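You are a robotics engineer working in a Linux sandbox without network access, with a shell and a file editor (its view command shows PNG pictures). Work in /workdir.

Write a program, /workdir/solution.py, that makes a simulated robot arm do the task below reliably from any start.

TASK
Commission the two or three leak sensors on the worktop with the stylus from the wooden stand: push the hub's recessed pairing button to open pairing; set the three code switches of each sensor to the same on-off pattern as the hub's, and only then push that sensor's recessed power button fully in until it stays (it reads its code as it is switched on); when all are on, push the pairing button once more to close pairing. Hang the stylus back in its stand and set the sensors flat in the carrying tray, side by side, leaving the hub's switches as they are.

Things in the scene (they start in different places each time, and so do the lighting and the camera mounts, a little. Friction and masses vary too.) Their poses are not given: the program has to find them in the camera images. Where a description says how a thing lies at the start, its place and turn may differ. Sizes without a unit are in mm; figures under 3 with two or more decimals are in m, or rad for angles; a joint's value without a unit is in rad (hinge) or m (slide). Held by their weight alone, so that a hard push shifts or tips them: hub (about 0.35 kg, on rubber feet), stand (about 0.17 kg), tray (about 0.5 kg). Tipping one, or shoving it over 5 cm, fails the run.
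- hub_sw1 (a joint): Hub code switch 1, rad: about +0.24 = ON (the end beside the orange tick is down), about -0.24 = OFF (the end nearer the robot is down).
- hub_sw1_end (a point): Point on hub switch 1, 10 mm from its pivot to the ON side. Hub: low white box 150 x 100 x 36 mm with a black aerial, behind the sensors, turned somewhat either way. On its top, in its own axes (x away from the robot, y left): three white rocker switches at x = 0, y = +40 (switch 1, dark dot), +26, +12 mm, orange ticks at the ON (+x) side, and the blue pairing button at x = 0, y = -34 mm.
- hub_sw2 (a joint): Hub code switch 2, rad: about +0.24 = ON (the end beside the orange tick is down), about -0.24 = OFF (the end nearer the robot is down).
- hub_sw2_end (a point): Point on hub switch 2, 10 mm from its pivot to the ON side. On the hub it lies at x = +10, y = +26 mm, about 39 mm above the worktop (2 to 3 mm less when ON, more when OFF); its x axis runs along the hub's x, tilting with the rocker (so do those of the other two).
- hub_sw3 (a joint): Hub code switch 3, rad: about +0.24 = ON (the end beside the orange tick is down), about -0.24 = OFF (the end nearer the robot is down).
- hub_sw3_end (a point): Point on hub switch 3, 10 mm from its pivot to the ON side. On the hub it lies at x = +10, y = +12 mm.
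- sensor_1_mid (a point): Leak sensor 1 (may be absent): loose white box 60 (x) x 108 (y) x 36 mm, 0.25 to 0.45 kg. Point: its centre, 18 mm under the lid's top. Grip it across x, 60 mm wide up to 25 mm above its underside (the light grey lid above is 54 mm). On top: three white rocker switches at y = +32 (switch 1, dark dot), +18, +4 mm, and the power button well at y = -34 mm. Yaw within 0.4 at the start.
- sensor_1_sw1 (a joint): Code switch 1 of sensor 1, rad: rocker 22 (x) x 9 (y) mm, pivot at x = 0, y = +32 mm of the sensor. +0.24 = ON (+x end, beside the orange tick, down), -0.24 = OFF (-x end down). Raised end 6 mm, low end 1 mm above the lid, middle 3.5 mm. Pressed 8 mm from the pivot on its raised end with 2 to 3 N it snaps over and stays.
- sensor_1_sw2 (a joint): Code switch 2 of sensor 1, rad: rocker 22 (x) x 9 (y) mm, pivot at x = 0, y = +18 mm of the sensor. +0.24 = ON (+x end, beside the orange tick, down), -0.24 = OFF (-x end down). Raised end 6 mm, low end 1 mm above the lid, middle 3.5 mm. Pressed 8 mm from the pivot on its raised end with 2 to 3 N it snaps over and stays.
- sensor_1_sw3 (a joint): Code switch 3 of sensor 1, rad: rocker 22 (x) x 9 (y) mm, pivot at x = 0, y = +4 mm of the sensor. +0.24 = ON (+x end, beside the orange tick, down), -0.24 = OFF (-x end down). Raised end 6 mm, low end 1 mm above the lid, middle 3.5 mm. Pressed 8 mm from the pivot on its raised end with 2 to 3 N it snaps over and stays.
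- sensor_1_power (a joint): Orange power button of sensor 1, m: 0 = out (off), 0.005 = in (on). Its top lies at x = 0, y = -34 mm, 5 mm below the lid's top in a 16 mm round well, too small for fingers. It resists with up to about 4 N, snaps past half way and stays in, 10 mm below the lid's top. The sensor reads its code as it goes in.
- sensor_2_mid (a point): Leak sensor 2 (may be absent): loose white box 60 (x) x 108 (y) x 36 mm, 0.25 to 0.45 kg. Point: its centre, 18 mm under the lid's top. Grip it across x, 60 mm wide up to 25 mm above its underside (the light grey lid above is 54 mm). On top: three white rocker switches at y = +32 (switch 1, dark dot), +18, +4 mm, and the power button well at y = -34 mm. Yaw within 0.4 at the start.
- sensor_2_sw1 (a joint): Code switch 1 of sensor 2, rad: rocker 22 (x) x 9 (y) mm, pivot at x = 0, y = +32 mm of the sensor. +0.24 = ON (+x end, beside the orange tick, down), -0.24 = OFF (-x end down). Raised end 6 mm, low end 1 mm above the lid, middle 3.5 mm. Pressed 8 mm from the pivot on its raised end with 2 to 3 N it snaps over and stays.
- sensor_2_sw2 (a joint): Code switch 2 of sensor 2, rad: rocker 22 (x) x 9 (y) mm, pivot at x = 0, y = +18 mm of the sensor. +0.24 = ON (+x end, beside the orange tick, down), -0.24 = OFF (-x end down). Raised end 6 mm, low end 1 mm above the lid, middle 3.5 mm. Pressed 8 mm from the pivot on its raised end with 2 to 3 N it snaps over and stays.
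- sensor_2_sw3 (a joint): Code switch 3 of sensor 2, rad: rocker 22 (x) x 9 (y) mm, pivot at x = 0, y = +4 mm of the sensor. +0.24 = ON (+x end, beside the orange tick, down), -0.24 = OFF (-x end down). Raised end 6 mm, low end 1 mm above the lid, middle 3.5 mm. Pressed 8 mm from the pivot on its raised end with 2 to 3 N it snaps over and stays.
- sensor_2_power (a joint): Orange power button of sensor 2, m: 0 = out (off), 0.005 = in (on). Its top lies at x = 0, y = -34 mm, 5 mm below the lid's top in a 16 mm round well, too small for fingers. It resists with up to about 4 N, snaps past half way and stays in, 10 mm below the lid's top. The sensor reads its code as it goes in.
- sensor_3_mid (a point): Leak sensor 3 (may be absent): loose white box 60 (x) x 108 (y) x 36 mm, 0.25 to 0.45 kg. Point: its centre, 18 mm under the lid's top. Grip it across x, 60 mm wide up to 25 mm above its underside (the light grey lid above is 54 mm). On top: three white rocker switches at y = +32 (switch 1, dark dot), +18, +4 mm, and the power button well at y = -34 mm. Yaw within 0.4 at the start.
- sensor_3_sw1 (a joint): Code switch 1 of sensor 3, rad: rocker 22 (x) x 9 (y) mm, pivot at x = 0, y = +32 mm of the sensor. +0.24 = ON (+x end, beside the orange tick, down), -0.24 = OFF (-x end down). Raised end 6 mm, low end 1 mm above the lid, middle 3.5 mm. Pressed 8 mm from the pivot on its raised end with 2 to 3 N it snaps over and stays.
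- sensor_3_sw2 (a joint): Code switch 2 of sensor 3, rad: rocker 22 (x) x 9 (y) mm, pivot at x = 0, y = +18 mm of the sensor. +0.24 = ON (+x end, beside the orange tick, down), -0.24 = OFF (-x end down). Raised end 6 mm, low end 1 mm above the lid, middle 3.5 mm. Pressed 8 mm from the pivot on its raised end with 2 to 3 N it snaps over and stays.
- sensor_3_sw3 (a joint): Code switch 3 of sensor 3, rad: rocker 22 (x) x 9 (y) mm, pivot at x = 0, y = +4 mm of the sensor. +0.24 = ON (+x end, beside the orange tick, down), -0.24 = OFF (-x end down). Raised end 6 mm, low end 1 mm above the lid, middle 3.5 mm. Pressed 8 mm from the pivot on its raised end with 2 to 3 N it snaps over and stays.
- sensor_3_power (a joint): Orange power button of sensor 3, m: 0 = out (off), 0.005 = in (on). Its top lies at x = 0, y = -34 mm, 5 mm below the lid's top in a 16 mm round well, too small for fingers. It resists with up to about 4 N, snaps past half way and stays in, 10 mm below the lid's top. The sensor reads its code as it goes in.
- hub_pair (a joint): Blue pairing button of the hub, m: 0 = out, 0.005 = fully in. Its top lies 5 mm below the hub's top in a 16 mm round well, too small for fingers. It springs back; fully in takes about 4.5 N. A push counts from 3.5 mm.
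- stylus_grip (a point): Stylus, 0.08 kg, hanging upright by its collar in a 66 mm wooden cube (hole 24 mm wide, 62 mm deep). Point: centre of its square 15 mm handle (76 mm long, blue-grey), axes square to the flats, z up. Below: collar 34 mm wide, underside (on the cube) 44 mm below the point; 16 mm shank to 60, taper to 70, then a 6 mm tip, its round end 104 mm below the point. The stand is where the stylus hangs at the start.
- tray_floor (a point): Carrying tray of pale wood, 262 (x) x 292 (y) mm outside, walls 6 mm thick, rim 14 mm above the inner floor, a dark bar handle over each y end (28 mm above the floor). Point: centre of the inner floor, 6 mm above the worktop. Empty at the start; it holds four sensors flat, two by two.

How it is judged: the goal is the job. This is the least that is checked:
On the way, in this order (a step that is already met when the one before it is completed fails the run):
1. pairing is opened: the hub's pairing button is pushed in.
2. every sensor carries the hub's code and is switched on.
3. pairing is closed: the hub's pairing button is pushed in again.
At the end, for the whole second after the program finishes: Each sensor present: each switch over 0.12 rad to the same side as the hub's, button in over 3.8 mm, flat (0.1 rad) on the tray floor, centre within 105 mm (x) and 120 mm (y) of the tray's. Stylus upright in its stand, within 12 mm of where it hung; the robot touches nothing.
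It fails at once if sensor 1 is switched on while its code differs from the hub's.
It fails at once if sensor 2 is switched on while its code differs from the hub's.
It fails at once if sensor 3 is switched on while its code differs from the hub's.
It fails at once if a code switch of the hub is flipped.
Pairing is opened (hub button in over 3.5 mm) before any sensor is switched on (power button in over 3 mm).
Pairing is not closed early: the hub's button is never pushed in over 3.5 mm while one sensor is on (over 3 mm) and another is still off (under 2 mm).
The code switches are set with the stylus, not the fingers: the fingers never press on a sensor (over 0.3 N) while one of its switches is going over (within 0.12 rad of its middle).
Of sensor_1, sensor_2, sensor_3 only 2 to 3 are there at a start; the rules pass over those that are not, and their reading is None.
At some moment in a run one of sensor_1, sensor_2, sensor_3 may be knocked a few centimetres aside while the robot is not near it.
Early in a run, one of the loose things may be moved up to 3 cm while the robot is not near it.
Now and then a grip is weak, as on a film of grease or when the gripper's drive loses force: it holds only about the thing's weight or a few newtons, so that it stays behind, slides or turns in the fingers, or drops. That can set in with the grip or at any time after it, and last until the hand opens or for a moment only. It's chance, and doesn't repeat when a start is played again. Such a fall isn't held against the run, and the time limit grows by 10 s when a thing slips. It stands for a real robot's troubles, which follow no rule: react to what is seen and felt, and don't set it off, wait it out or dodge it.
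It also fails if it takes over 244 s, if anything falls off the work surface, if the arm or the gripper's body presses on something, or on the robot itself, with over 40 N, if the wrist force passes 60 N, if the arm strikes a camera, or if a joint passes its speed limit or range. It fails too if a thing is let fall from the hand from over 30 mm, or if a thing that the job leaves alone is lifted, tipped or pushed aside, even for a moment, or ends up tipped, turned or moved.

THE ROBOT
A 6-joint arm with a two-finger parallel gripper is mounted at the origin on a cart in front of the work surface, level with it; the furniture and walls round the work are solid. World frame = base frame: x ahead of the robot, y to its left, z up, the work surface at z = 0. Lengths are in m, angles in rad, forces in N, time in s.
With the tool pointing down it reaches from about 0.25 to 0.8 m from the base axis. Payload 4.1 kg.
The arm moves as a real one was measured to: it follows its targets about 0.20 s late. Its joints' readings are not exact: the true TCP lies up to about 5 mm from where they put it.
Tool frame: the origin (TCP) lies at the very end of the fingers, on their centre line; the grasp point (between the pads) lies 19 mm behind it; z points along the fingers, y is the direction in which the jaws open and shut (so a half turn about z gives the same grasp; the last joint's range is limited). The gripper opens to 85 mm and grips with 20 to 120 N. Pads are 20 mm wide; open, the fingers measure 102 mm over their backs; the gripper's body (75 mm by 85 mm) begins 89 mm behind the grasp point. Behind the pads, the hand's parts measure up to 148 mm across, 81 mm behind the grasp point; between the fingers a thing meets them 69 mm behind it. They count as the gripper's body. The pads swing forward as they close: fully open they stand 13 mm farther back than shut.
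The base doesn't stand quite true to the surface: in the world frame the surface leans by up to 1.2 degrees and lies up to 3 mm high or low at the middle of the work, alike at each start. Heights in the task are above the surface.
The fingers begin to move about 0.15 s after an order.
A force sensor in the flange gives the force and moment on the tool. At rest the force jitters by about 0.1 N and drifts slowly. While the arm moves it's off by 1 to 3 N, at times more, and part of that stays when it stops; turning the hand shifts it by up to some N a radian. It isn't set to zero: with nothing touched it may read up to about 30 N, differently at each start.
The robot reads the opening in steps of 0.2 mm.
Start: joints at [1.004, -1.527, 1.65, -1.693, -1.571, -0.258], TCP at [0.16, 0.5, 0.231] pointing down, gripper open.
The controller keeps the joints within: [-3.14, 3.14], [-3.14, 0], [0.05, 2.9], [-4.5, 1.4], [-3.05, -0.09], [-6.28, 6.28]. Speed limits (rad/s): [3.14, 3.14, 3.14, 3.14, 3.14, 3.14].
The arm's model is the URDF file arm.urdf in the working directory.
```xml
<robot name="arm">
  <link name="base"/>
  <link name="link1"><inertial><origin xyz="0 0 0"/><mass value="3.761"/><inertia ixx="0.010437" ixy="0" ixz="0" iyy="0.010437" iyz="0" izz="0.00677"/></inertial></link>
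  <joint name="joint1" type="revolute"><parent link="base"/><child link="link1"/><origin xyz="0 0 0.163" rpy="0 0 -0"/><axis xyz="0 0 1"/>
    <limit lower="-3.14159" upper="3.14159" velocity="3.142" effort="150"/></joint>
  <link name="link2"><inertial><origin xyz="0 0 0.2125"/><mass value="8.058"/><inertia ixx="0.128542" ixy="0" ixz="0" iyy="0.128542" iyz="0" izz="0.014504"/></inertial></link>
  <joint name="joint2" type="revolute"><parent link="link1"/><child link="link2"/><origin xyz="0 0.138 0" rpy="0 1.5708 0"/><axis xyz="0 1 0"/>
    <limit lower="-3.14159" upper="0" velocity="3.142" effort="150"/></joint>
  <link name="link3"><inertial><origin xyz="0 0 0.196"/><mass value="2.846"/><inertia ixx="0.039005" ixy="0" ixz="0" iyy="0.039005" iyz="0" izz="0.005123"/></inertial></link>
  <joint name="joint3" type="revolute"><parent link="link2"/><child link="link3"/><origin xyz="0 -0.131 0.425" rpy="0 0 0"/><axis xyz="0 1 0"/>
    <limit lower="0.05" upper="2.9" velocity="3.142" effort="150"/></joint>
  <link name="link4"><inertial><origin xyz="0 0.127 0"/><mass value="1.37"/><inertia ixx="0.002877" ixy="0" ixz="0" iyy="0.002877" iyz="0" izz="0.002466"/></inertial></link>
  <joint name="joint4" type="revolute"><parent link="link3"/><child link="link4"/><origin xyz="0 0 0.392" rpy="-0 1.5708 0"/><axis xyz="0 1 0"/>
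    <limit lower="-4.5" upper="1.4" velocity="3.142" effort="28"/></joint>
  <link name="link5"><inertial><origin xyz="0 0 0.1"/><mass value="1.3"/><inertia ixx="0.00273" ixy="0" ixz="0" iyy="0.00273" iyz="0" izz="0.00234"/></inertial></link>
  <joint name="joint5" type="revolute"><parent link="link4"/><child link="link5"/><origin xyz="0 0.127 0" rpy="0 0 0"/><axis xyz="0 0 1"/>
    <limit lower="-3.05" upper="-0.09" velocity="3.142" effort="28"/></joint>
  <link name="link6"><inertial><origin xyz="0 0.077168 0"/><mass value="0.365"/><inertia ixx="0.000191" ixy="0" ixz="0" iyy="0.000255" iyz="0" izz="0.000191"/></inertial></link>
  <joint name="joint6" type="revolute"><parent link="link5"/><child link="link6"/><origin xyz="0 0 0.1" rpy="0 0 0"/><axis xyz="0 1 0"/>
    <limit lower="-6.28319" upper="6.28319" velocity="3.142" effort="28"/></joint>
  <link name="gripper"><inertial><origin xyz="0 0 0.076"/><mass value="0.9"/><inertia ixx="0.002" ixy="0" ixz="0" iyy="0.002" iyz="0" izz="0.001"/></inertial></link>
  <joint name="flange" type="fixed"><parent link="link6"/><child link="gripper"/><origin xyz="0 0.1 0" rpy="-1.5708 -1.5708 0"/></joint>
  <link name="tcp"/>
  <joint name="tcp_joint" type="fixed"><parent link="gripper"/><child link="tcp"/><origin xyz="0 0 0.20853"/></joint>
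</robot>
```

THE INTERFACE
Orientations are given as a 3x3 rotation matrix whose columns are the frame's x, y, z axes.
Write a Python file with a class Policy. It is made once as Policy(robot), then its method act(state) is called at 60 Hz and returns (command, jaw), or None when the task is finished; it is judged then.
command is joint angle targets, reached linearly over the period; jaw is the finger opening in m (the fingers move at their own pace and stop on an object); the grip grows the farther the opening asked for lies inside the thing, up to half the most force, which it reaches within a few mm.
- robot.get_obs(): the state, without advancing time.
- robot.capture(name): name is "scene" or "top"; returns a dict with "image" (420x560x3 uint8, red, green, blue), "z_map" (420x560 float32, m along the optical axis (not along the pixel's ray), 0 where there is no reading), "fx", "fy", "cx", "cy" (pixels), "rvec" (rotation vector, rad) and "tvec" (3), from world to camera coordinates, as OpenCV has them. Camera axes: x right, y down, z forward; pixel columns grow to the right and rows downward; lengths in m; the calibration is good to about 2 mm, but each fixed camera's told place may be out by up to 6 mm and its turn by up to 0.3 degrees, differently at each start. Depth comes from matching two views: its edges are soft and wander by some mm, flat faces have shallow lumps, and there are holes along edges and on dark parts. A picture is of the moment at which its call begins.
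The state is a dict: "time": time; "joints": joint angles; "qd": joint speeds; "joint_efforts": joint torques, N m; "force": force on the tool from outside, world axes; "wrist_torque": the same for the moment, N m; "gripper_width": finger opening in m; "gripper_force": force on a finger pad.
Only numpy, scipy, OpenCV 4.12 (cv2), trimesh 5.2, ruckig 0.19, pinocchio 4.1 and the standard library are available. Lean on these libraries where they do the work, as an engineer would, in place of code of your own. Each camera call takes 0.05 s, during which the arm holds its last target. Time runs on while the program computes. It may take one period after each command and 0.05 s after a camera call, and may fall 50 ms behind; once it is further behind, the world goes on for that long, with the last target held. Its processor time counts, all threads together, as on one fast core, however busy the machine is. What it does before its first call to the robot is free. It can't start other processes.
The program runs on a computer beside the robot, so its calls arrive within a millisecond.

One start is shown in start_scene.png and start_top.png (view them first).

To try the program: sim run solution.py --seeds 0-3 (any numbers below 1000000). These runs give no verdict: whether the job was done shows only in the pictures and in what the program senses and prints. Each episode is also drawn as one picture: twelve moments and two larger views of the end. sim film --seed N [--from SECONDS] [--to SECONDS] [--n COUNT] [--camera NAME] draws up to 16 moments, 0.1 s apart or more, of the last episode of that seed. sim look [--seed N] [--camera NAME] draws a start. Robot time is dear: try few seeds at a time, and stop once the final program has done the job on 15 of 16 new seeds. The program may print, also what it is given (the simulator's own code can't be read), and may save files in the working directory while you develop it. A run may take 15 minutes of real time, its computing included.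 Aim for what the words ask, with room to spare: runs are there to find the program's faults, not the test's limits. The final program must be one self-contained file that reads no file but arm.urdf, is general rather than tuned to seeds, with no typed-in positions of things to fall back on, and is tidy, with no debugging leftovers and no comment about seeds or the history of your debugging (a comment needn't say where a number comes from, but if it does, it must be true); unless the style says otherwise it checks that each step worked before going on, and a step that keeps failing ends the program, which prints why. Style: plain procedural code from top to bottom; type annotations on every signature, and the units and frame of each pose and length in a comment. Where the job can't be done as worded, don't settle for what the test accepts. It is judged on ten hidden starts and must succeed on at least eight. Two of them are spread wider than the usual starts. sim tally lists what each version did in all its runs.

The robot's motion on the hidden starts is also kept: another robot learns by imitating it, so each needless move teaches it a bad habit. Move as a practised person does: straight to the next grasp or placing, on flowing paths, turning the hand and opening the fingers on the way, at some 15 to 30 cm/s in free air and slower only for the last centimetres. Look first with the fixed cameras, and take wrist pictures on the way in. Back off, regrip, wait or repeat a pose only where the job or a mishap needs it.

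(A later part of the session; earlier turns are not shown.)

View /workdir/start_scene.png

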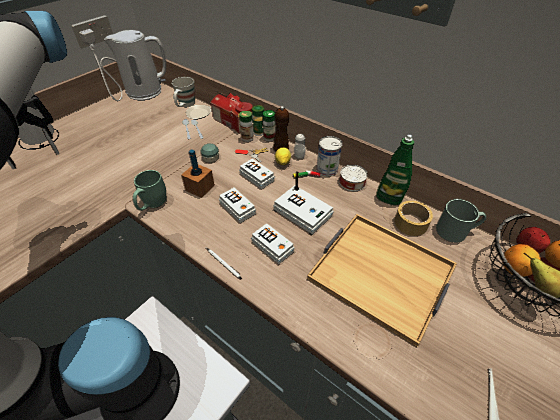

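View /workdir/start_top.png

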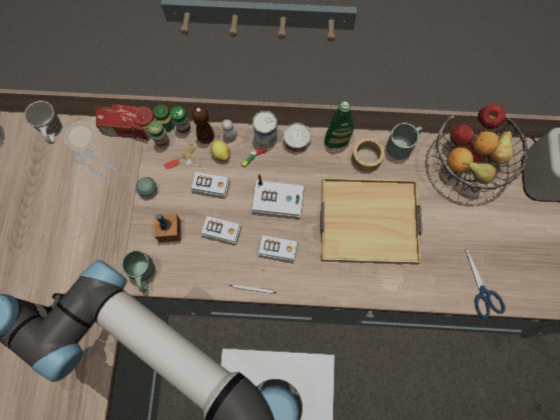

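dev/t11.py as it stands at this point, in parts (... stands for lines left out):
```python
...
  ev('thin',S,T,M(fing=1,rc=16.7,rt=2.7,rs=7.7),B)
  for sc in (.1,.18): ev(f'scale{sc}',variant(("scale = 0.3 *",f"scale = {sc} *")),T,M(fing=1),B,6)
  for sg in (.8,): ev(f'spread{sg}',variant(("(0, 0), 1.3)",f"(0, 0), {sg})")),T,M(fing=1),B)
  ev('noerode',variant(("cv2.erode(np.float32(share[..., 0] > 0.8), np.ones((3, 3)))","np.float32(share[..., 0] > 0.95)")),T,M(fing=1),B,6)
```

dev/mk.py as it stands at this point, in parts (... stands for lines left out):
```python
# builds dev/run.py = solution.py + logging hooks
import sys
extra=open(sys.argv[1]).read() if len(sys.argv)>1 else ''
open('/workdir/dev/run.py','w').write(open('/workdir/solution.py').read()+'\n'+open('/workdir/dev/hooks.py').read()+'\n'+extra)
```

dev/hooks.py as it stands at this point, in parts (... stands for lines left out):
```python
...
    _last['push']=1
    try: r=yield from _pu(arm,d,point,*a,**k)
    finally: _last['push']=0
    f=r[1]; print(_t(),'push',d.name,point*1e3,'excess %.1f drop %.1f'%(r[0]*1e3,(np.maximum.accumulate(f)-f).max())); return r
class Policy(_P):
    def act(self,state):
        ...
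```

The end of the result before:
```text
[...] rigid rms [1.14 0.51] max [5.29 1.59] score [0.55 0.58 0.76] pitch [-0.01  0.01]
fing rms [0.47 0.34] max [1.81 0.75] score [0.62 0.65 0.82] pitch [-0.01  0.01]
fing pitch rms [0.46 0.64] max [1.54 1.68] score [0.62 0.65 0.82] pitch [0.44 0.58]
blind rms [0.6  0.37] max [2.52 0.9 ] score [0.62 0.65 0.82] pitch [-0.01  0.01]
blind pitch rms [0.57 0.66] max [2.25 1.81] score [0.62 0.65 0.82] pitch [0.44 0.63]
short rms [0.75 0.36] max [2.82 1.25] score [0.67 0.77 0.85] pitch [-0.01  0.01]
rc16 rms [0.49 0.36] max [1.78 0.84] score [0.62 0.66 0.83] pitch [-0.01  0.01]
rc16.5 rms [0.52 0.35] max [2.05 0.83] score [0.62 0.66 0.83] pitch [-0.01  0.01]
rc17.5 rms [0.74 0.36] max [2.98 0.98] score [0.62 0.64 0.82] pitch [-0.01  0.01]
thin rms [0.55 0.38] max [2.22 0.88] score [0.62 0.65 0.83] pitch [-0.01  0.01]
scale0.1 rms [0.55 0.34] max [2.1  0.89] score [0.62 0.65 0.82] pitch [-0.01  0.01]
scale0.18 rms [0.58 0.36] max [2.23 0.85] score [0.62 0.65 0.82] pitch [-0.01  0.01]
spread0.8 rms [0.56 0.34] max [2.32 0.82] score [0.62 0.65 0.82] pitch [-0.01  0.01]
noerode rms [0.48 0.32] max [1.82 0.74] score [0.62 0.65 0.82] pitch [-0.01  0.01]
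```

```bash
cd /workdir; python - <<'E'
s=open('solution.py').read()
def rep(a,b):
    global s
    assert s.count(a)==1,(s.count(a),a); s=s.replace(a,b)
def between(a,b,new):
    global s
    i=s.index(a); j=s.index(b,i); s=s[:i]+new+s[j:]
between("def stylus_model(","def tray_model(",'''def stylus_parts() -> list[tuple[str, Array]]:
    """Tip, shank and collar; the stylus's frame lies at the collar's centre, z along the handle."""
    return [("steel", np.vstack([ring(0, 0, 1.5, -62.6), ring(0, 0, 3, -60, -29)])),
            ("steel", np.vstack([ring(0, 0, 3, -29), ring(0, 0, 8, -19, 0)])),
            ("collar", ring(0, 0, 16.6, -3, 3))]


def held_model() -> Model:
    """The stylus with the fingers around its handle, in the stylus's frame."""
    return Model(stylus_parts() + [("fingers", box(0, 0, 10, 14, 11, 79))],
                 np.vstack([ring(0, 0, 3, -63), ring(0, 0, 17, -3)]), shaded=False)


def lying_model() -> Model:
    """The fallen stylus; its frame lies at the collar's centre, x along the handle."""
    parts = [(name, place(np.pi / 2 * PITCH, corners))
             for name, corners in stylus_parts() + [("cap", box(0, 0, 7.5, 7.5, 3, 79))]]
    return Model(parts, np.vstack([corners for _, corners in parts]), shaded=False)


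''')
rep('''"steel": (95, 95, 90),
''','''"steel": (95, 95, 90),
    "fingers": (60, 60, 62), ''')
rep('''    "fingers": (60, 60, 62),     "tray side"''','''    "fingers": (60, 60, 62), "tray side"''')
rep("cv2.erode(np.float32(share[..., 0] > 0.8), np.ones((3, 3)))","np.float32(share[..., 0] > 0.95)")
rep('''    stand_lead: Array ''','''    home: Array                         # the same, as it was when the stylus was first taken
    stand_lead: Array ''')
rep("devices[1:], stand, (stand","devices[1:], stand, stand, (stand")
between("def in_sight(","def others(",'''def in_sight(view: View, pose: Array, length: float = 0.0) -> bool:
    """Whether the arm hides nothing within length m along y of a pose (bench), going by depth."""
    for point in place(pose, np.outer([-length, 0, length], Y[:3])):
        column, row = np.int32(project(view, point))
        depths = view.depth[max(row - 4, 0):row + 5, max(column - 4, 0):column + 5]
        if depths.size == 0 or np.mean((depths > 0) & (depths < view.matrix[2] @ np.r_[point, 1] - 0.15)) > 0.2:
            return False
    return True


''')
rep("if gap(device.pose, hand) > 0.1 and in_sight(view, device.pose):","if gap(device.pose, hand) > 0.09 and in_sight(view, device.pose, 40 * MM):")
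rep('''    bench: Array = field(default_factory=lambda: np.eye(4)) ''','''    loose: bool = False                 # whether the stylus was felt to slide in the fingers
    bench: Array = field(default_factory=lambda: np.eye(4)) ''')
between("    model, swing_step = stylus_model()","def hand_lead(",'''    model, level, swing_step = held_model(), (0.8 * MM * X, 0.8 * MM * Y), 0.012 * PITCH
    score, collar = search(view, model, [expected], slack + 4 * MM, 2 * MM)[0]
    collar = fit(view, model, collar, level, 4)[0]
    swing = fit(view, model, collar, (*level, swing_step), 3)[0][4] - expected[4]
    as_before = gap(collar, expected) < slack and abs(swing) < 0.06 and score > MATCH - 0.05
    if not as_before or score < MATCH + 0.1:
        pads = hand @ to_matrix(PAD_CENTRE * Z)
        in_pads = np.linalg.solve(pads, to_matrix(expected))
        guesses = [to_pose(pads @ to_matrix(angle * PITCH) @ in_pads @ to_matrix(slide * Z))
                   for angle in np.arange(-0.75, 0.76, 0.15) for slide in np.arange(-70, 21, 10) * MM]
        best, slipped = search(view, model, guesses, 6 * MM)[0]
        if best > max(MATCH, score + 0.06 if as_before else 0):
            ray = slipped[:3] - view.eye
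            slipped[:3] = view.eye + ray * ((expected[:3] - view.eye) @ hand[:3, 1]) / (ray @ hand[:3, 1])
            across = to_matrix(expected[3] * YAW)[:3, 0]
            slipped = fit(view, model, slipped, (0.8 * MM * np.r_[across, 0, 0, 0], 0.8 * MM * Z, swing_step), 6)[0]
            arm.tool = np.linalg.solve(hand, to_matrix(slipped) @ to_matrix(-TIP_TO_COLLAR * Z))
            return False
    if as_before:
        arm.tool[:3, 3] = np.linalg.solve(hand, np.r_[place(collar, -TIP_TO_COLLAR * Z[:3]), 1])[:3]
        view.blind = [place(collar, 1.15 * corners) for _, corners in model.parts]
    return True


''')
between("def take_stylus(","# ---------------------------------------------------------------- pushing",'''def grip_stylus(arm: Arm) -> Steps:
    """Close the fingers; returns whether they hold the stylus's handle."""
    yield from work_jaws(arm, 6 * MM)
    held = 11 * MM < arm.state["gripper_width"] < 18 * MM
    arm.least_width, arm.loose = 10 * MM * held, False
    return held


def take_stylus(arm: Arm, scene: Scene) -> Steps:
    """Grip the hanging stylus and lift it out of the stand; its tip becomes the tool."""
    for _ in range(TRIES):
        arm.tool, arm.jaw = np.eye(4), STYLUS_OPENING
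        yaw = scene.stand[3] + np.pi / 2 * np.round((np.pi / 2 - scene.stand[3]) / (np.pi / 2))
        above = upright(np.r_[scene.stand[:2], STYLUS_TOP + 30 * MM], yaw) - scene.stand_lead
        yield from move(arm, over(commanded(arm), above, above[2]))
        if not follow_stand(look(arm, scene), scene):
            yield from hang_stylus(arm, scene)
            continue
        if gap(scene.stand, scene.home) > 15 * MM:      # it has been moved, and not by the hand
            scene.home = scene.stand
        grip = upright(scene.stand + GRIP_RISE * Z, yaw) - scene.stand_lead
        above = upright(np.r_[grip[:2], STYLUS_TOP + 12 * MM], yaw)
        yield from move(arm, [(above, FAST), (grip + 25 * MM * Z, 0.16), (grip, NEAR)], 0.25)
        yield from settle(arm, 6 * MM)
        with suppress(Slip):
            if (yield from grip_stylus(arm)):
                hanging = to_matrix(upright(scene.stand - HANG_DEPTH * Z, yaw))
                arm.tool = np.linalg.solve(hand_matrix(arm, arm.state["joints"]), hanging)
                yield from move(arm, [(commanded(arm) + (HANG_DEPTH + 22 * MM) * Z, 0.18)], 0.25)
                yield from settle(arm, 6 * MM)
                view = look(arm, scene)
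                if sight_stylus(arm, view, 12 * MM) and abs(arm.tool[0, 3] + hand_offset(scene, yaw)) < 5 * MM:
                    scene.stand_lead = hand_lead(arm)
                    follow_far(view, scene, measured(arm))
                    return
                yield from hang_stylus(arm, scene)
        print("the grip on the stylus did not hold; trying again")
        yield from work_jaws(arm, STYLUS_OPENING)
    raise Failure("the stylus could not be taken from its stand")


def find_fallen_stylus(arm: Arm, scene: Scene, near: Array) -> Array:
    """Pose (bench, as in lying_model) of the stylus that fell near a pose (bench)."""
    top, side, model = look(arm, scene, "top"), look(arm, scene), lying_model()
    resting = np.r_[near[:2], 17 * MM, 0, 0.12, 0]      # on its collar and the end of its handle
    score, pose = search(top, model, turned(resting, np.pi, np.pi / 18), 0.2)[0]
    if score < MATCH:
        raise Failure("the fallen stylus is not to be seen")
    pose = fit(top, model, pose, LEVEL_STEPS, 5)[0]
    sight = np.r_[(top.eye - pose[:3]) / (top.eye[2] - pose[2]), 0, 0, 0]
    flat = search(side, model, [pose], 6 * MM)[0][0]
    propped = [pose + rise * sight + tilt * PITCH for rise in np.arange(0, 61, 6) * MM for tilt in np.arange(-0.8, 0.61, 0.1)]
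    score, other = search(side, model, propped, 3 * MM)[0]
    if score > flat + 0.05:
        pose = pose + (other[2] - pose[2]) * sight + (other[4] - pose[4]) * PITCH
        pose = fit(top, model, pose, LEVEL_STEPS, 4)[0]
    return pose


def pick_up_stylus(arm: Arm, scene: Scene) -> Steps:
    """Find the stylus that has left the hand; unless it hangs in its stand, pick it up and right it.

    The hand leans towards the handle's end for this grip, so that it need not lie level afterwards.
    """
    print("the stylus has fallen; looking for it")
    arm.tool = np.eye(4)
    here = commanded(arm)
    yield from work_jaws(arm, 36 * MM)
    yield from stand_aside(arm)
    view = look(arm, scene, "top")
    follow_far(view, scene, measured(arm))
    if follow_stand(view, scene):
        return
    lying = find_fallen_stylus(arm, scene, here)
    point = place(lying, 48 * MM * X[:3])
    grip = np.r_[point[:2], max(point[2] - 8 * MM, 5 * MM), lying[3], 0.42, 0] - scene.stand_lead
    above = grip + (0.2 - grip[2]) * Z
    yield from lower(arm, [(above, FAST), (grip + 45 * MM * Z, 0.18), (grip + 8 * MM * Z, NEAR), (grip, 0.03)], grip[2] + 55 * MM, 5.0)
    if not (yield from grip_stylus(arm)):
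        raise Slip
    tip = to_matrix(lying) @ to_matrix(np.pi / 2 * PITCH) @ to_matrix(-TIP_TO_COLLAR * Z)
    tool = np.linalg.solve(hand_matrix(arm, arm.state["joints"]), tip)
    righted = to_pose(to_matrix(upright(scene.stand + 60 * MM * Z, 0.0)) @ np.linalg.inv(tool))
    yield from move(arm, [(grip + 30 * MM * Z, NEAR), (above + 50 * MM * Z, FAST), (righted, FAST)])
    arm.tool = tool


def hang_stylus(arm: Arm, scene: Scene) -> Steps:
    """Lower the stylus into its stand and let go; the hand becomes the tool again."""
    for _ in range(2 * TRIES):
        with suppress(Slip):
            if not arm.least_width:
                yield from pick_up_stylus(arm, scene)
            if not arm.least_width:
                return
            view, held = yield from carry_stylus(arm, scene, scene.stand + 22 * MM * Z)
            if not held:
                continue
            follow_stand(view, scene)
            homeward = np.clip((scene.home - scene.stand) * (X + Y), -1.5 * MM, 1.5 * MM)
            mouth = upright(scene.stand + homeward, commanded(arm)[3])
            seat = mouth - HANG_DEPTH * Z
            legs = [(mouth + 10 * MM * Z, 0.15), (seat + 7 * MM * Z, NEAR), (seat - 15 * MM * Z, 0.018)]
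            _, trace = yield from lower(arm, legs, mouth[2] + 8 * MM, 3.5)
            if trace[-1, 0] < seat[2] + 15 * MM:
                yield from let_go(arm, scene, STYLUS_OPENING)
                arm.tool = np.eye(4)
                return
            print("the stylus stopped short of its seat; trying again")
    raise Failure("the stylus could not be hung in its stand")


''')
rep(" and abs(arm.tool[0, 3] + hand_offset(scene, yaw)) < 5 * MM:",":")
rep("from dataclasses","from contextlib import suppress\nfrom dataclasses")
rep('''def let_go(''','''def stand_aside(arm: Arm) -> Steps:
    """Lift the empty hand and swing it to the other side, so that the cameras see where it was."""
    here = commanded(arm)
    raised = here + max(0.22 - here[2], 0) * Z
    aside = upright(np.r_[0.45, here[1] + (-0.4 if here[1] > 0.05 else 0.45), raised[2]], np.pi / 2)
    yield from move(arm, [(raised, FAST), (aside, FAST)])
    yield from settle(arm, 20 * MM)


def let_go(''')
between("def aim(","def push(",'''def aim(arm: Arm, scene: Scene, device: Device, point: Array, hover: float = HOVER) -> Steps:
    """Hover (m) over a point (m, the device's frame) and sight stylus and device; returns the view."""
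    if arm.loose:
        raise Slip
    for _ in range(TRIES):
        before = device.pose
        view, held = yield from carry_stylus(arm, scene, place(device.pose, np.r_[point[:2], hover]))
        if not held:
            raise Slip
        if in_sight(view, device.pose) and not follow(view, scene, device) and not follow(view, scene, device, 0.2, np.pi / 2):
            raise Failure(f"{device.name} is not to be seen")
        if gap(device.pose, before) < 10 * MM:
            device.lead = hand_lead(arm)
            follow_far(view, scene, device.pose)
            return view
    raise Failure(f"{device.name} does not stay in its place")


''')
rep('''stopped (m), and the force (N) in each period of the push.''','''stopped (m), and by how much the force fell on the way (N), as it does when something snaps over.''')
rep('''    return trace[-1, 0] + GIVE * trace[-1, 1] - goal[2], trace[:, 1]
''','''    heights, forces = trace.T
    excess = heights[-1] + GIVE * forces[-1] - goal[2]
    if excess < -4.5 * MM:              # nothing is that deep: the handle has slid up
        arm.tool[2, 3] -= excess
        arm.loose = True
    return excess, float((np.maximum.accumulate(forces) - forces).max())
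''')
rep("(goal - 12 * MM * Z, speed)","(goal - 18 * MM * Z, speed)")
between("def feel_lid(","def rocker_end(",'''def feel_lid(arm: Arm, scene: Scene, device: Device) -> Steps:
    """After a push that went amiss, find the tip's true height by touching the bare lid."""
    print(f"a push on {device.name} did not end as it should; feeling for the lid")
    view = yield from aim(arm, scene, device, BARE_LID)
    excess, _ = yield from push(arm, device, BARE_LID, 10 * MM)
    if not arm.loose:
        correct_height(arm, view, excess)


def push_button(arm: Arm, scene: Scene, device: Device, view: View) -> Steps:
    """Push the button in a device's well fully in, having aimed at it in view."""
    for attempt in range(TRIES):
        excess, fall = yield from push(arm, device, BUTTON, 2 * MM)
        # Deep down, the tip is in the well. A power button also snaps, unless it is in already.
        if excess < 4 * MM and (device.is_hub or fall > SNAP or attempt > 0):
            if not arm.loose:
                correct_height(arm, view, excess)
            return
        yield from feel_lid(arm, scene, device)
        view = yield from aim(arm, scene, device, BUTTON)
    raise Failure(f"the button of {device.name} could not be pushed in")


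''')
rep("BUTTON = MM","SNAP = 1.6                              # N: least fall of the force as something snaps over\nBUTTON = MM")
between("    wanted = np.where(scene.hub","def with_stylus(",'''    wanted = np.where(scene.hub.code > 0, 1, -1)
    for attempt in range(TRIES + 1):
        unset = np.flatnonzero(sensor.code * wanted < SURE)
        if len(unset):
            view = yield from aim(arm, scene, sensor, rocker_end(sensor, unset[0], wanted[unset[0]] > 0))
        for index in unset:
            doubtful = sensor.code[index] * wanted[index] > -SURE
            sensor.code[index] = 0
            excess, fall = yield from push(arm, sensor, rocker_end(sensor, index, wanted[index] > 0), 8 * MM)
            if abs(excess) > 2.5 * MM or not (fall > SNAP or doubtful):
                yield from feel_lid(arm, scene, sensor)
                break
            correct_height(arm, view, excess / 2)
            sensor.code[index] = 2 * SURE * wanted[index]
        view = yield from aim(arm, scene, sensor, BUTTON, HOVER + attempt * 12 * MM)
        sensor.code = np.clip(sensor.code, -2 * SURE, 1.6 * SURE) * 1.0
        sensor.code = np.clip(sensor.code, -1.6 * SURE, 1.6 * SURE) + read_switches(view, sensor, sensor.pose)
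        if (sensor.code * wanted >= SURE).all():
            yield from push_button(arm, scene, sensor, view)
            sensor.button_depth = -BUTTON[2]
            return
    raise Failure(f"the switches of {sensor.name} could not be set to the hub's code")


''')
rep("        sensor.code = np.clip(sensor.code, -2 * SURE, 1.6 * SURE) * 1.0\n","")
rep("(47, 60), (-47, 60), (-47, -60)","(47, 64), (-47, 64), (-47, -64)")
between("def stow(","# ---------------------------------------------------------------- the job",'''def take_sensor(arm: Arm, scene: Scene, sensor: Device) -> Steps:
    """Grip a sensor across its width; returns the hand's pose in the sensor's frame."""
    start = commanded(arm)
    across = (np.pi / 2 - np.pi * np.round(sensor.pose[3] / np.pi)) * YAW   # the lesser turn of two
    above = sensor.pose + (LOOK_HEIGHT - LID_HEIGHT) * Z + across - sensor.lead
    arm.jaw = SENSOR_OPENING
    yield from move(arm, over(start, above, skyline(scene, start, above, 60 * MM, STYLUS_TOP) + 15 * MM))
    view = look(arm, scene)
    if in_sight(view, sensor.pose, 40 * MM) and not follow(view, scene, sensor):
        raise Slip
    _, arm.jaw, along = choose_grip(scene, sensor)
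    in_sensor = along * Y - GRIP_DEPTH * Z + across
    grip = to_pose(to_matrix(sensor.pose) @ to_matrix(in_sensor)) - sensor.lead
    legs = [(grip + 70 * MM * Z, FAST), (grip + 38 * MM * Z, 0.15), (grip, NEAR)]
    _, trace = yield from lower(arm, legs, grip[2] + 48 * MM, 6.0, 0.25)
    if trace[-1, 0] > grip[2] + 12 * MM:
        raise Slip
    arm.jaw = 40 * MM
    yield from tick(arm)
    follow_far(look(arm, scene), scene, grip)
    yield from work_jaws(arm, 40 * MM)
    if not 53 * MM < arm.state["gripper_width"] < 64 * MM:
        raise Slip
    arm.least_width = 45 * MM
    return in_sensor


def set_down(arm: Arm, scene: Scene, sensor: Device, in_sensor: Array) -> Steps:
    """Carry the held sensor to a free place in the tray, lower it until it rests, and let go.

    in_sensor is the hand's pose in the sensor's frame.
    """
    for attempt in range(2):
        start = commanded(arm)
        slot = choose_slot(scene, sensor, in_sensor[1]) + (np.pi / 2 - in_sensor[3]) * YAW
        goal = to_pose(to_matrix(slot) @ to_matrix(in_sensor)) - scene.hub.lead
        height = skyline(scene, start, goal, 80 * MM, STYLUS_TOP) + 22 * MM
        legs = over(start, goal + 42 * MM * Z, height) + [(goal + 7 * MM * Z, NEAR), (goal - 20 * MM * Z, 0.02)]
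        landed, trace = yield from lower(arm, legs, goal[2] + 46 * MM, 7.0, 0.35)
        if not landed:
            raise Failure(f"{sensor.name} does not meet the tray's floor")
        if trace[-1, 0] < goal[2] + 22 * MM or attempt:
            break
        print(f"{sensor.name} landed too high; looking at the tray again")
        yield from stand_aside(arm)
        for camera in ("top", "scene"):
            follow_far(look(arm, scene, camera), replace(scene, sensors=others(scene, sensor)[1:]), commanded(arm))
    sensor.pose = slot
    yield from let_go(arm, scene, SENSOR_OPENING)


def find_again(arm: Arm, scene: Scene, sensor: Device) -> Steps:
    """After a mishap with a sensor, open the hand, lift it and find where the sensor now lies."""
    print(f"no hold of {sensor.name}; looking for it")
    here = measured(arm)
    yield from work_jaws(arm, SENSOR_OPENING)
    yield from move(arm, [(upright(np.r_[here[:2], max(here[2], LOOK_HEIGHT)], here[3]), FAST)])
    for camera in ("scene", "top"):
        if camera == "top":
            yield from stand_aside(arm)
        yield from settle(arm, 20 * MM)
        view = look(arm, scene, camera)
        sensor.pose = upright(np.r_[here[:2], LID_HEIGHT], 0.0)
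        if follow(view, scene, sensor, 0.2, np.pi):
            points = point_cloud(view)
            local = np.abs(in_frame(sensor.pose, points))
            lid = np.median(points[(local[:, 0] < 20 * MM) & (local[:, 1] < 40 * MM), 2])
            over_tray = (np.abs(in_frame(scene.tray, sensor.pose[:3])[:2]) < [0.131, 0.146]).all()
            rise = lid - LID_HEIGHT if lid > LID_HEIGHT + 20 * MM else over_tray * TRAY_HEIGHT
            sight = np.r_[view.eye - sensor.pose[:3], 0, 0, 0]
            sensor.pose = sensor.pose + rise * sight / sight[2]
            return
    raise Failure(f"{sensor.name} is not to be seen lying face up")


def fill_tray(arm: Arm, scene: Scene) -> Steps:
    """Set all the sensors in the tray, the nearest first unless it is hemmed in, and lift the hand."""
    for _ in range(len(scene.sensors) + 2 * TRIES):
        here = commanded(arm)
        waiting = [sensor for sensor in scene.sensors if not in_tray(scene, sensor)]
        if waiting:
            sensor = min(waiting, key=lambda sensor: (choose_grip(scene, sensor)[0] < 3 * MM, gap(sensor.pose, here)))
            try:
                in_sensor = yield from take_sensor(arm, scene, sensor)
                yield from set_down(arm, scene, sensor, in_sensor)
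            except Slip:
                yield from find_again(arm, scene, sensor)
            continue
        yield from move(arm, [(here + max(LOOK_HEIGHT - here[2], 0) * Z, FAST)])
        yield from settle(arm, 5 * MM)
        for camera in ("scene", "top"):
            view = look(arm, scene, camera)
            for sensor in scene.sensors:
                if in_sight(view, sensor.pose, 40 * MM):
                    follow(view, scene, sensor)
        if all(in_tray(scene, sensor) for sensor in scene.sensors):
            return
    raise Failure("the sensors could not all be set in the tray")


''')
rep('''    print("done")''','''    if not follow_stand(look(arm, scene, "top"), scene):
        raise Failure("the stylus no longer hangs in its stand")
    print("done")''')
open('solution.py','w').write(s)
h=open('dev/hooks.py').read()
h=h.replace("f=r[1]; print(","print(").replace("(np.maximum.accumulate(f)-f).max()","r[1]")
open('dev/hooks.py','w').write(h)
x=open('dev/show.py').read().replace("stylus_model()","held_model()"); open('dev/show.py','w').write(x)
E
OMP_NUM_THREADS=1 python dev/t8.py | cut -c1-200; python - <<'E'
import pickle,numpy as np
np.set_printoptions(precision=1,suppress=True,linewidth=250)
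G=pickle.load(open('data/r99826.pkl','rb'))
print(G['traces'][-1][1][::3].T*[[1e3],[1]])
for s,_,j in G['states'][::6]:
    if 51<s['time']<55: print(round(s['time'],1),round(s['gripper_width']*1e3,1),round(s['gripper_force'],1),s['force'],s['wrist_torque']*10)
E
python dev/mk.py; time sim run dev/run.py --seeds 5,4,6,7 > out.txt; cat out.txt
```

```text
0 1.03 [ 0.465  0.418  0.066 -0.022] [ 0.49  -0.368  0.006 -0.05 ] [array([-14.,  13.,  12.]), array([ 15., -16.,  16.]), array([-15., -23., -16.]), array([ 18., -20., -20.])]
1 1.01 [ 0.507  0.406  0.066 -0.177] [ 0.532 -0.308  0.006 -0.   ] [array([15.,  8., 14.]), array([ 13., -18., -19.]), array([-13., -14.,  13.])]
2 1.07 [0.471 0.321 0.066 0.074] [ 0.486 -0.28   0.006 -0.083] [array([-15.,  11.,  17.]), array([ 20., -17., -18.]), array([ 16., -16.,  16.]), array([ 18., -17.,  19.])]
3 1.04 [0.456 0.337 0.066 1.354] [ 0.442 -0.338  0.006 -0.05 ] [array([13., 13., 13.]), array([-15., -16.,  10.]), array([ 16., -15.,  14.]), array([ 12., -12.,  11.])]
4 1.02 [0.455 0.403 0.066 0.424] [ 0.488 -0.332  0.006 -0.   ] [array([16., 11., 12.]), array([-10., -12., -10.]), array([-13., -17.,  10.]), array([ 14., -16., -16.])]
5 1.03 [0.455 0.329 0.066 0.413] [ 0.44  -0.254  0.006  0.05 ] [array([-12.,  10.,  -4.]), array([ 17., -11.,   9.]), array([-14., -15., -15.]), array([  9., -17., -18.])]
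6 1.03 [ 0.474  0.385  0.066 -0.34 ] [ 0.502 -0.32   0.006  0.05 ] [array([ 10.,   9., -14.]), array([  5., -12.,   5.]), array([ 10., -15., -16.]), array([ 11., -15., -18.])]
7 0.98 [0.467 0.374 0.066 0.322] [ 0.478 -0.332  0.006 -0.   ] [array([-12.,  11., -13.]), array([ 13., -12., -15.]), array([ 15., -16.,  14.])]
8 1.01 [0.513 0.398 0.066 0.193] [ 0.502 -0.332  0.006  0.05 ] [array([-6., 10.,  9.]), array([  8., -13., -10.]), array([-14., -17.,  10.]), array([15., -8., 11.])]
9 0.93 [0.457 0.386 0.066 0.364] [ 0.532 -0.308  0.006  0.05 ] [array([-13.,  15., -12.]), array([-11., -15.,  13.]), array([ 16., -18.,  16.])]
10 0.99 [ 0.484  0.377  0.066 -0.13 ] [ 0.488 -0.308  0.006 -0.083] [array([-16.,   8., -13.]), array([-11., -16.,  10.]), array([-15., -19.,   8.]), array([ 10., -15., -12.])]
11 0.99 [ 0.492  0.363  0.066 -0.052] [ 0.442 -0.304  0.006 -0.05 ] [array([13., 10., 13.]), array([-17., -14., -19.]), array([ 21., -22., -17.]), array([-15., -22.,  23.])]
[[40.8 35.8 31.1 26.7 22.7 19.2 16.3 14.  12.2]
 [-0.4 -0.3 -0.  -0.3  0.1 -0.4 -0.9 -0.5 24.1]]
51.0 76.0 0.0 [ -0.2  -3.6 -13. ] [ 1.   1.4 -0.4]
51.1 76.0 0.0 [ -0.1  -3.2 -13.4] [ 1.1  1.7 -0.4]
51.2 76.0 0.0 [ -0.4  -3.1 -13. ] [ 1.2  1.6 -0.5]
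51.3 65.2 0.0 [ -0.4  -3.1 -13.1] [ 0.9  1.6 -0.4]
51.4 56.3 59.5 [-4.5 -4.6  7.4] [-0.7 20.  -0.3]
51.5 56.3 59.6 [-4.8 -4.6  8.4] [-0.3 21.  -0.3]
51.6 56.1 61.7 [-0.1 -3.8 -4.4] [ 1.7  3.3 -0.4]
51.7 55.9 64.1 [ -0.6  -3.  -17.7] [ 1.2  1.8 -0.5]
51.8 55.9 64.1 [  0.   -1.9 -18.6] [ 1.5  1.8 -0.5]
51.9 55.9 64.1 [ -0.   -1.7 -16.2] [ 3.1  1.4 -0.6]
52.0 55.9 64.1 [  0.   -1.9 -14.8] [ 3.6  1.5 -0.7]
52.1 55.9 64.1 [  1.2  -2.6 -15. ] [ 2.5  1.6 -0.6]
52.2 55.9 64.1 [ -0.2  -2.4 -15.6] [ 1.7  1.7 -0.5]
52.3 55.9 64.1 [ -0.4  -3.5 -17.7] [ 1.2  1.8 -0.3]
52.4 55.9 59.8 [ -0.5  -3.6 -17.7] [ 1.   1.5 -0.4]
52.5 55.1 68.5 [ -0.1  -3.4 -16.6] [ 1.1  1.7 -0.4]
52.6 55.1 68.5 [ -1.3  -3.1 -15.8] [ 1.1  1.7 -0.4]
52.7 55.1 68.5 [ -1.4  -3.3 -15.9] [ 1.1  1.5 -0.5]
52.8 55.1 68.5 [ -1.4  -4.8 -16. ] [ 1.   1.5 -0.4]
52.9 55.1 68.5 [  0.5  -4.1 -15.8] [ 0.9  1.7 -0.3]
53.0 55.1 68.5 [  1.   -3.3 -17.3] [ 0.8  1.7 -0.3]
53.1 55.1 68.5 [  0.5  -2.7 -15.2] [ 0.9  1.6 -0.4]
53.2 55.1 68.5 [ -1.1  -2.3 -15.5] [ 0.9  1.5 -0.5]
53.3 55.1 68.5 [ -1.9  -4.2 -15.5] [ 0.7  1.5 -0.4]
53.4 55.1 68.5 [ -0.   -1.8 -16.3] [ 0.9  1.7 -0.3]
53.5 55.1 68.5 [ -0.6  -3.  -17.3] [ 0.7  1.7 -0.3]
53.6 55.1 68.6 [ -1.4  -1.8 -16.3] [-0.5  1.7 -0.3]
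53.7 55.1 68.6 [  1.4  -3.6 -15.4] [-1.8  1.7 -0.3]
53.8 55.1 68.6 [ -0.1  -3.3 -15.7] [-1.2  1.9 -0.5]
53.9 55.1 68.6 [ -0.4  -3.  -16.2] [-0.1  1.7 -0.4]
54.0 55.1 68.6 [ -0.3  -3.2 -15.9] [ 0.6  1.5 -0.6]
54.1 55.1 68.6 [ -0.2  -3.4 -15.7] [ 0.7  1.7 -0.5]
54.2 55.1 68.6 [ -0.7  -3.1 -16.7] [ 0.6  1.4 -0.5]
54.3 55.1 70.7 [-5.1  0.3  8.3] [13.  10.5 -0. ]
54.5 55.1 69.9 [-0.1 -3.3 -1.1] [ 2.1 -0.2 -0.1]
54.6 68.6 0.0 [ -0.3  -3.3 -12.9] [ 0.8  1.8 -0.5]
54.7 76.0 0.0 [  0.   -3.4 -13.1] [ 0.5  1.6 -0.5]
54.8 76.0 0.0 [ -0.3  -3.3 -13.6] [ 0.6  1.7 -0.4]
54.9 76.0 0.0 [ -0.2  -2.7 -14.5] [ 0.7  1.8 -0.5]
55.0 76.0 0.0 [ -0.5  -3.5 -14.8] [ 0.8  1.7 -0.5]
seed 5: ran (58.88 s, 1.32 s of it while the program computed)
  peaks (forces smoothed over 0.04 s; joint_speed as a share of its limit): {'wrist_N': 22.83, 'joint_speed': 0.35}
  printed:
    cam half diff [2.3 2.1] stand [455.2 329.6  66.   23.7] [-1.1  0.1] tray [ 439.8 -253.8    6.     2.9]
    the hub [680.  -14.6  36.   12.8] [-12.4   9.5  -4. ]
    sensor 1 [484.3 199.9  36.  -10.3] [ 17.3 -11.3   9.5]
    sensor 2 [621.5 153.3  36.   -7.2] [-13.2 -14.6 -14. ]
    sensor 3 [511.   34.   36.  -21.5] [  9.8 -16.  -18.4]
    2.7 stand True [0.51, 0.91] [ 0.1  0.4 -0.4]
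    4.9 stylus True [0.83] tool [  1.8  -3.8 -74.3] d [ 1.3 -4.9 -0. ] pitch 0.9
    7.2 stylus True [0.78] tool [ -1.3  -3.9 -74.3] d [-3.2 -0.2  0. ] pitch 0.4
    8.7 push the hub [  0. -34. -10.] excess 0.6 drop 0.9
    10.2 stylus True [0.77] tool [ -0.2  -4.9 -74.9] d [ 1.2 -0.4 -0. ] pitch 0.1
    11.2 push sensor 2 [ 7.5 18.   1.7] excess 0.2 drop 3.0
    12.0 stylus True [0.77] tool [ -0.4  -5.9 -75. ] d [-0.3 -0.9 -0. ] pitch 0.9
    12.0 read sensor 2 [ -7.8  11.  -10.2]
    13.5 push sensor 2 [  0. -34. -10.] excess -0.1 drop 6.6
    14.8 stylus True [0.68] tool [  0.9  -4.4 -74.9] d [1.4 1.4 0. ] pitch 0.9
    15.9 push sensor 1 [-7.5 32.   1.7] excess -0.8 drop 2.8
    17.1 push sensor 1 [ 7.5 18.   1.7] excess -0.2 drop 2.7
    18.3 push sensor 1 [-7.5  4.   1.7] excess -0.3 drop 2.8
    19.0 stylus True [0.68] tool [ -0.2  -2.9 -74.3] d [-0.8  1.   0. ] pitch 0.6
    19.0 read sensor 1 [-12.7  10.9 -14.7]
    20.6 push sensor 1 [  0. -34. -10.] excess -0.2 drop 7.3
    21.6 stylus True [0.79] tool [ -0.9  -3.4 -74.1] d [-0.7 -0.7 -0. ] pitch 0.7
    22.7 push sensor 3 [-7.5 32.   1.7] excess -0.0 drop 3.2
    23.9 push sensor 3 [ 7.5 18.   1.7] excess -0.2 drop 2.9
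    24.7 stylus True [0.67] tool [ -1.8  -3.3 -74. ] d [-0.9 -0.1 -0. ] pitch 0.8
    24.7 read sensor 3 [-10.   10.9 -16. ]
    26.2 push sensor 3 [  0. -34. -10.] excess -0.3 drop 6.8
    27.6 stylus True [0.81] tool [ -1.1  -3.1 -73.7] d [ 0.8  0.  -0. ] pitch 0.8
    29.0 push the hub [  0. -34. -10.] excess 1.2 drop 0.6
    31.4 stylus True [0.84] tool [  2.2  -4.6 -74.8] d [ 3.3 -0.4 -0. ] pitch 0.3
    31.4 stand False [0.86, 0.47] [-0.1 -0.5  0.2]
    33.0 lower True z 5.2 F 12.3 w 14.0
    36.0 lower False z 4.2 F 0.2 w 76.0
    39.2 lower True z 6.8 F 16.4 w 56.3
    42.1 lower False z 4.2 F -0.4 w 76.0
    no hold of sensor 3; looking for it
    44.0 follow sensor 3 True [0.35, 0.74] [  5.6   3.7 -20.3]
    45.8 lower False z 4.2 F -0.5 w 76.0
    48.6 lower True z 6.4 F 18.2 w 56.3
    52.2 lower False z 4.1 F 0.2 w 76.0
    52.2 follow sensor 1 True [0.06, 0.76] [ 13.9 -27.9  -0.4]
    52.2 follow sensor 3 True [0.76] [-1.3 -3.3 -0.1]
    56.0 lower True z 4.9 F 15.1 w 56.3
    57.3 follow sensor 3 True [0.7] [-0.5  3.5  0. ]
    57.3 stand True [0.47, 0.82] [ 2.2 -0.7  0.1]
    done
    WEAK FORCE [42.8 42.9] 17.976180911064148
    log 89507
seed 4: ran (58.57 s, 1.18 s of it while the program computed)
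  peaks (forces smoothed over 0.04 s; joint_speed as a share of its limit): {'wrist_N': 27.34, 'joint_speed': 0.35}
  printed:
    cam half diff [1.6 1.4] stand [455.  403.5  66.   24.4] [-1.1  1.1] tray [ 488. -332.    6.   -0.]
    the hub [585.3  89.9  36.   -5.4] [15.  11.5 10.8]
    sensor 1 [595.8 310.7  36.   17.7] [ -9.6 -11.4 -10.4]
    sensor 2 [442.5 -97.4  36.  -16.6] [-11.5 -17.9  10.8]
    sensor 3 [483.6 267.6  36.   -8.6] [ 13.3 -16.2 -16.6]
    2.6 stand True [0.48, 0.86] [ 0.4  0.2 -0.2]
    4.8 stylus True [0.92] tool [  2.1   0.7 -74.3] d [ 0.7 -0.  -0. ] pitch 0.3
    4.8 follow sensor 2 True [0.21, 0.87] [-8.5 14.3  0.3]
    6.9 stylus True [0.83] tool [ -1.    0.8 -74.3] d [-3.1  0.2  0. ] pitch -0.2
    8.5 push the hub [  0. -34. -10.] excess -0.8 drop 0.7
    10.2 stylus True [0.69] tool [  1.3   0.7 -73.5] d [ 2.4 -0.8 -0. ] pitch 0.4
    11.1 push sensor 1 [ 7.5 32.   1.7] excess 1.7 drop 2.8
    12.1 push sensor 1 [ 7.5 18.   1.7] excess 1.0 drop 3.2
    13.2 push sensor 1 [7.5 4.  1.7] excess 0.6 drop 3.0
    13.9 stylus True [0.89] tool [  1.7  -1.6 -75.2] d [-0.4 -0.5 -0. ] pitch 0.3
    13.9 read sensor 1 [13.  13.5 10.6]
    15.5 push sensor 1 [  0. -34. -10.] excess -0.1 drop 6.8
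    16.6 stylus True [0.81] tool [  1.7  -0.8 -75.1] d [-0.   0.6  0. ] pitch 0.5
    17.7 push sensor 3 [ 7.5 18.   1.7] excess -0.9 drop 3.2
    18.9 push sensor 3 [7.5 4.  1.7] excess -0.5 drop 2.8
    19.6 stylus True [0.72] tool [  0.6   0.6 -74.4] d [-0.7  0.8  0. ] pitch 0.7
    19.6 read sensor 3 [14.  21.4 14.3]
    21.2 push sensor 3 [  0. -34. -10.] excess -0.7 drop 7.3
    22.9 stylus True [0.84] tool [ -2.    1.8 -73.7] d [-2.3  0.6  0. ] pitch 0.4
    24.0 push sensor 2 [ 7.5 32.   1.7] excess -1.8 drop 3.2
    25.2 push sensor 2 [ 7.5 18.   1.7] excess -1.1 drop 2.9
    26.0 stylus True [] tool [ -2.2   2.8 -72.2] d [0. 0. 0.] pitch 0.0
    26.0 read sensor 2 [ 4.3  9.9 13.3]
    27.6 push sensor 2 [  0. -34. -10.] excess -1.3 drop 7.5
    29.1 stylus True [0.81] tool [ -1.9   3.3 -70.9] d [ 0.3 -0.3 -0. ] pitch 0.8
    30.5 push the hub [  0. -34. -10.] excess 2.6 drop 0.4
    32.6 stylus True [0.93] tool [  1.2   1.9 -73.5] d [2.7 1.  0. ] pitch 0.2
    32.6 stand False [0.82, 0.47] [-0.3 -0.4  0.2]
    34.1 lower True z 6.7 F 13.9 w 13.7
    34.1 follow sensor 2 True [0.83] [-0.5  3.4 -0.5]
    37.1 lower False z 4.1 F -1.3 w 76.0
    37.1 follow sensor 2 True [0.81] [ 0.6 -3.3  0.3]
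    40.9 lower True z 5.5 F 13.3 w 56.1
    40.9 follow sensor 2 True [0.83, 0.84] [-0.6  3.3 -0.3]
    42.5 follow sensor 2 True [0.76] [ 0.5 -3.4  0.1]
    43.8 lower False z 4.2 F -0.2 w 76.0
    46.3 lower True z 7.2 F 16.1 w 55.9
    50.5 lower False z 4.1 F 0.1 w 76.0
    55.7 lower True z 2.4 F 15.6 w 56.3
    55.8 follow sensor 3 True [0.82, 0.78] [-2.4  3.2 -0.3]
    57.0 follow sensor 2 True [0.74, 0.74] [-1.7  4.7 -0.4]
    57.0 stand True [0.49, 0.83] [ 2.3 -1.8 -0.3]
    done
    log 65979
seed 6: ran (56.93 s, 0.97 s of it while the program computed)
  peaks (forces smoothed over 0.04 s; joint_speed as a share of its limit): {'wrist_N': 20.43, 'joint_speed': 0.25}
  printed:
    cam half diff [1.5 3.1] stand [474.4 385.2  66.  -19.7] [0.5 1. ] tray [ 501.8 -320.     6.     2.9]
    the hub [593.9  -9.1  36.    8.5] [  9.6   9.  -11.7]
    sensor 1 [468.6  69.6  36.    7.6] [  6.9 -13.5   4.9]
    sensor 2 [568.5 268.4  36.  -11. ] [ 11.4 -16.  -15.9]
    sensor 3 [420.  213.   36.   22.3] [ 11.3 -14.1 -17.1]
    2.6 stand True [0.6, 0.91] [-0.1 -0.2  0.2]
    4.9 stylus True [0.94] tool [  3.7  -3.4 -74.3] d [ 2.7 -3.4 -0. ] pitch 0.1
    7.1 stylus True [0.93] tool [ -0.3  -6.8 -74.3] d [-4.  -3.4  0. ] pitch 0.1
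    8.8 push the hub [  0. -34. -10.] excess -2.7 drop 1.0
    10.2 stylus True [0.92] tool [ -2.2  -4.2 -71.6] d [-0.3  1.1  0. ] pitch 0.6
    11.2 push sensor 1 [ 7.5 18.   1.7] excess 0.7 drop 2.6
    12.3 push sensor 1 [-7.5  4.   1.7] excess 0.7 drop 3.4
    13.0 stylus True [0.88] tool [ -2.2  -4.4 -72.3] d [-0.5  0.   0. ] pitch 0.3
    13.0 read sensor 1 [ 15.5  14.5 -16.4]
    14.6 push sensor 1 [  0. -34. -10.] excess -0.2 drop 7.3
    15.9 stylus True [0.89] tool [ -0.8  -3.6 -72.1] d [ 1.5  0.8 -0. ] pitch 0.8
    16.9 push sensor 3 [ 7.5 18.   1.7] excess 1.0 drop 2.8
    17.7 stylus True [0.93] tool [ -0.7  -3.9 -72.7] d [-0.4 -0.2  0. ] pitch 0.3
    17.7 read sensor 3 [ 15.   17.9 -11.5]
    19.2 push sensor 3 [  0. -34. -10.] excess 0.5 drop 7.5
    20.5 stylus True [0.91] tool [  1.4  -4.2 -73.1] d [ 1.7 -0.2 -0. ] pitch 0.5
    20.5 follow sensor 2 True [0.04, 0.84] [10.6 43.3  0.4]
    21.3 stylus True [0.85] tool [  2.3  -4.5 -73.1] d [ 0.9 -0.3 -0. ] pitch -0.1
    22.3 push sensor 2 [ 7.5 18.   1.7] excess 0.8 drop 2.6
    23.1 stylus True [0.89] tool [  2.1  -4.5 -73.5] d [-0.6  0.1  0. ] pitch -0.1
    23.1 read sensor 2 [ 17.    9.3 -13.5]
    24.6 push sensor 2 [  0. -34. -10.] excess 0.2 drop 7.0
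    26.9 stylus True [0.93] tool [ -0.9  -6.3 -73.7] d [-3.2 -1.8  0. ] pitch -0.2
    28.6 push the hub [  0. -34. -10.] excess -2.1 drop 0.7
    30.9 stylus True [0.94] tool [  0.1  -2.5 -71.5] d [ 2.3  2.6 -0. ] pitch 0.3
    30.9 stand False [0.89, 0.54] [ 0.  -0.1  0.1]
    32.4 lower True z 8.7 F 13.2 w 14.2
    35.4 lower False z 4.1 F 0.3 w 76.0
    39.9 lower True z 4.4 F 13.4 w 56.1
    43.2 lower False z 4.2 F 0.2 w 76.0
    43.2 follow sensor 2 True [0.86, 0.86] [-2.3 -2.6 -0.1]
    46.3 lower True z 5.9 F 14.9 w 56.1
    50.1 lower False z 4.2 F -0.5 w 76.0
    50.1 follow sensor 1 True [0.86, 0.86] [-2.7 -3.2 -0.1]
    54.2 lower True z 3.8 F 8.9 w 56.1
    55.5 stand True [0.58, 0.84] [-0.6 -1.3 -0.2]
    done
    log 77663
seed 7: ran (45.04 s, 0.86 s of it while the program computed)
  peaks (forces smoothed over 0.04 s; joint_speed as a share of its limit): {'wrist_N': 23.44, 'joint_speed': 0.32}
  printed:
    cam half diff [-3.3 -0.9] stand [466.7 373.7  66.   18.4] [1.3 0.3] tray [ 478. -332.    6.   -0.]
    the hub [587.1 -40.4  36.   -5. ] [-12.1  10.6 -11.7]
    sensor 1 [531.2 235.3  36.   -1.5] [ 12.9 -12.6 -15.7]
    sensor 2 [419.  115.5  36.    7.3] [ 14.5 -15.   15.7]
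    2.4 stand True [0.51, 0.84] [ 0.1  0.1 -0.3]
    4.7 stylus True [0.88] tool [  0.7  -4.1 -74.3] d [ 0.9 -3.  -0. ] pitch -0.3
    7.0 stylus True [0.8] tool [ -0.5  -1.6 -74.3] d [-1.2  2.5  0. ] pitch -0.1
    8.7 push the hub [  0. -34. -10.] excess -1.4 drop 1.1
    10.6 stylus True [0.91] tool [ -0.6  -2.3 -72.8] d [ 0. -2. -0.] pitch 0.3
    11.5 push sensor 1 [-7.5 32.   1.7] excess 1.5 drop 3.2
    12.6 push sensor 1 [ 7.5 18.   1.7] excess 0.6 drop 3.2
    13.4 stylus True [0.82] tool [ -0.1  -3.  -73.9] d [-0.1  0.4  0. ] pitch 0.2
    13.4 read sensor 1 [-0.2  8.2 -3.2]
    14.9 push sensor 1 [  0. -34. -10.] excess 0.1 drop 7.0
    16.1 stylus True [0.83] tool [ -0.2  -3.4 -74. ] d [-0.2 -0.3 -0. ] pitch -0.1
    17.2 push sensor 2 [-7.5 32.   1.7] excess -1.0 drop 3.5
    18.3 push sensor 2 [ 7.5 18.   1.7] excess 0.0 drop 3.2
    19.5 push sensor 2 [-7.5  4.   1.7] excess -0.5 drop 3.4
    20.3 stylus True [0.78] tool [ -0.7  -1.9 -73.2] d [-0.2  0.9  0. ] pitch 0.5
    20.3 read sensor 2 [-10.4   9.5 -12.8]
    21.8 push sensor 2 [  0. -34. -10.] excess -0.3 drop 7.2
    23.3 stylus True [0.8] tool [ -0.9  -0.1 -72.9] d [-0.   1.6  0. ] pitch 0.0
    24.8 push the hub [  0. -34. -10.] excess -0.1 drop 0.4
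    27.2 stylus True [0.9] tool [ -0.8  -2.5 -72.9] d [ 0.1 -2.4 -0. ] pitch -0.2
    27.2 stand False [0.79, 0.43] [-0.5 -0.7 -0.3]
    28.8 lower True z 7.3 F 14.8 w 13.7
    30.5 follow sensor 1 True [0.11, 0.81] [-36.9 -17.1   0. ]
    31.9 lower False z 4.1 F -0.5 w 76.0
    35.5 lower True z 6.0 F 13.0 w 56.1
    39.0 lower False z 4.1 F -0.5 w 76.0
    42.3 lower True z 6.3 F 15.9 w 55.9
    43.4 follow sensor 2 True [0.57, 0.57] [-2.1  0.2  0.3]
    43.5 stand True [0.47, 0.83] [-2.   0.4  1.3]
    done
    log 35953
seed 4 drawn, picture: /workdir/pics/film_24_4.png
seed 5 drawn, picture: /workdir/pics/film_24_5.png
seed 6 drawn, picture: /workdir/pics/film_24_6.png
seed 7 drawn, picture: /workdir/pics/film_24_7.png
4 run

real	3m15.437s
user	0m0.027s
sys	0m0.008s
```

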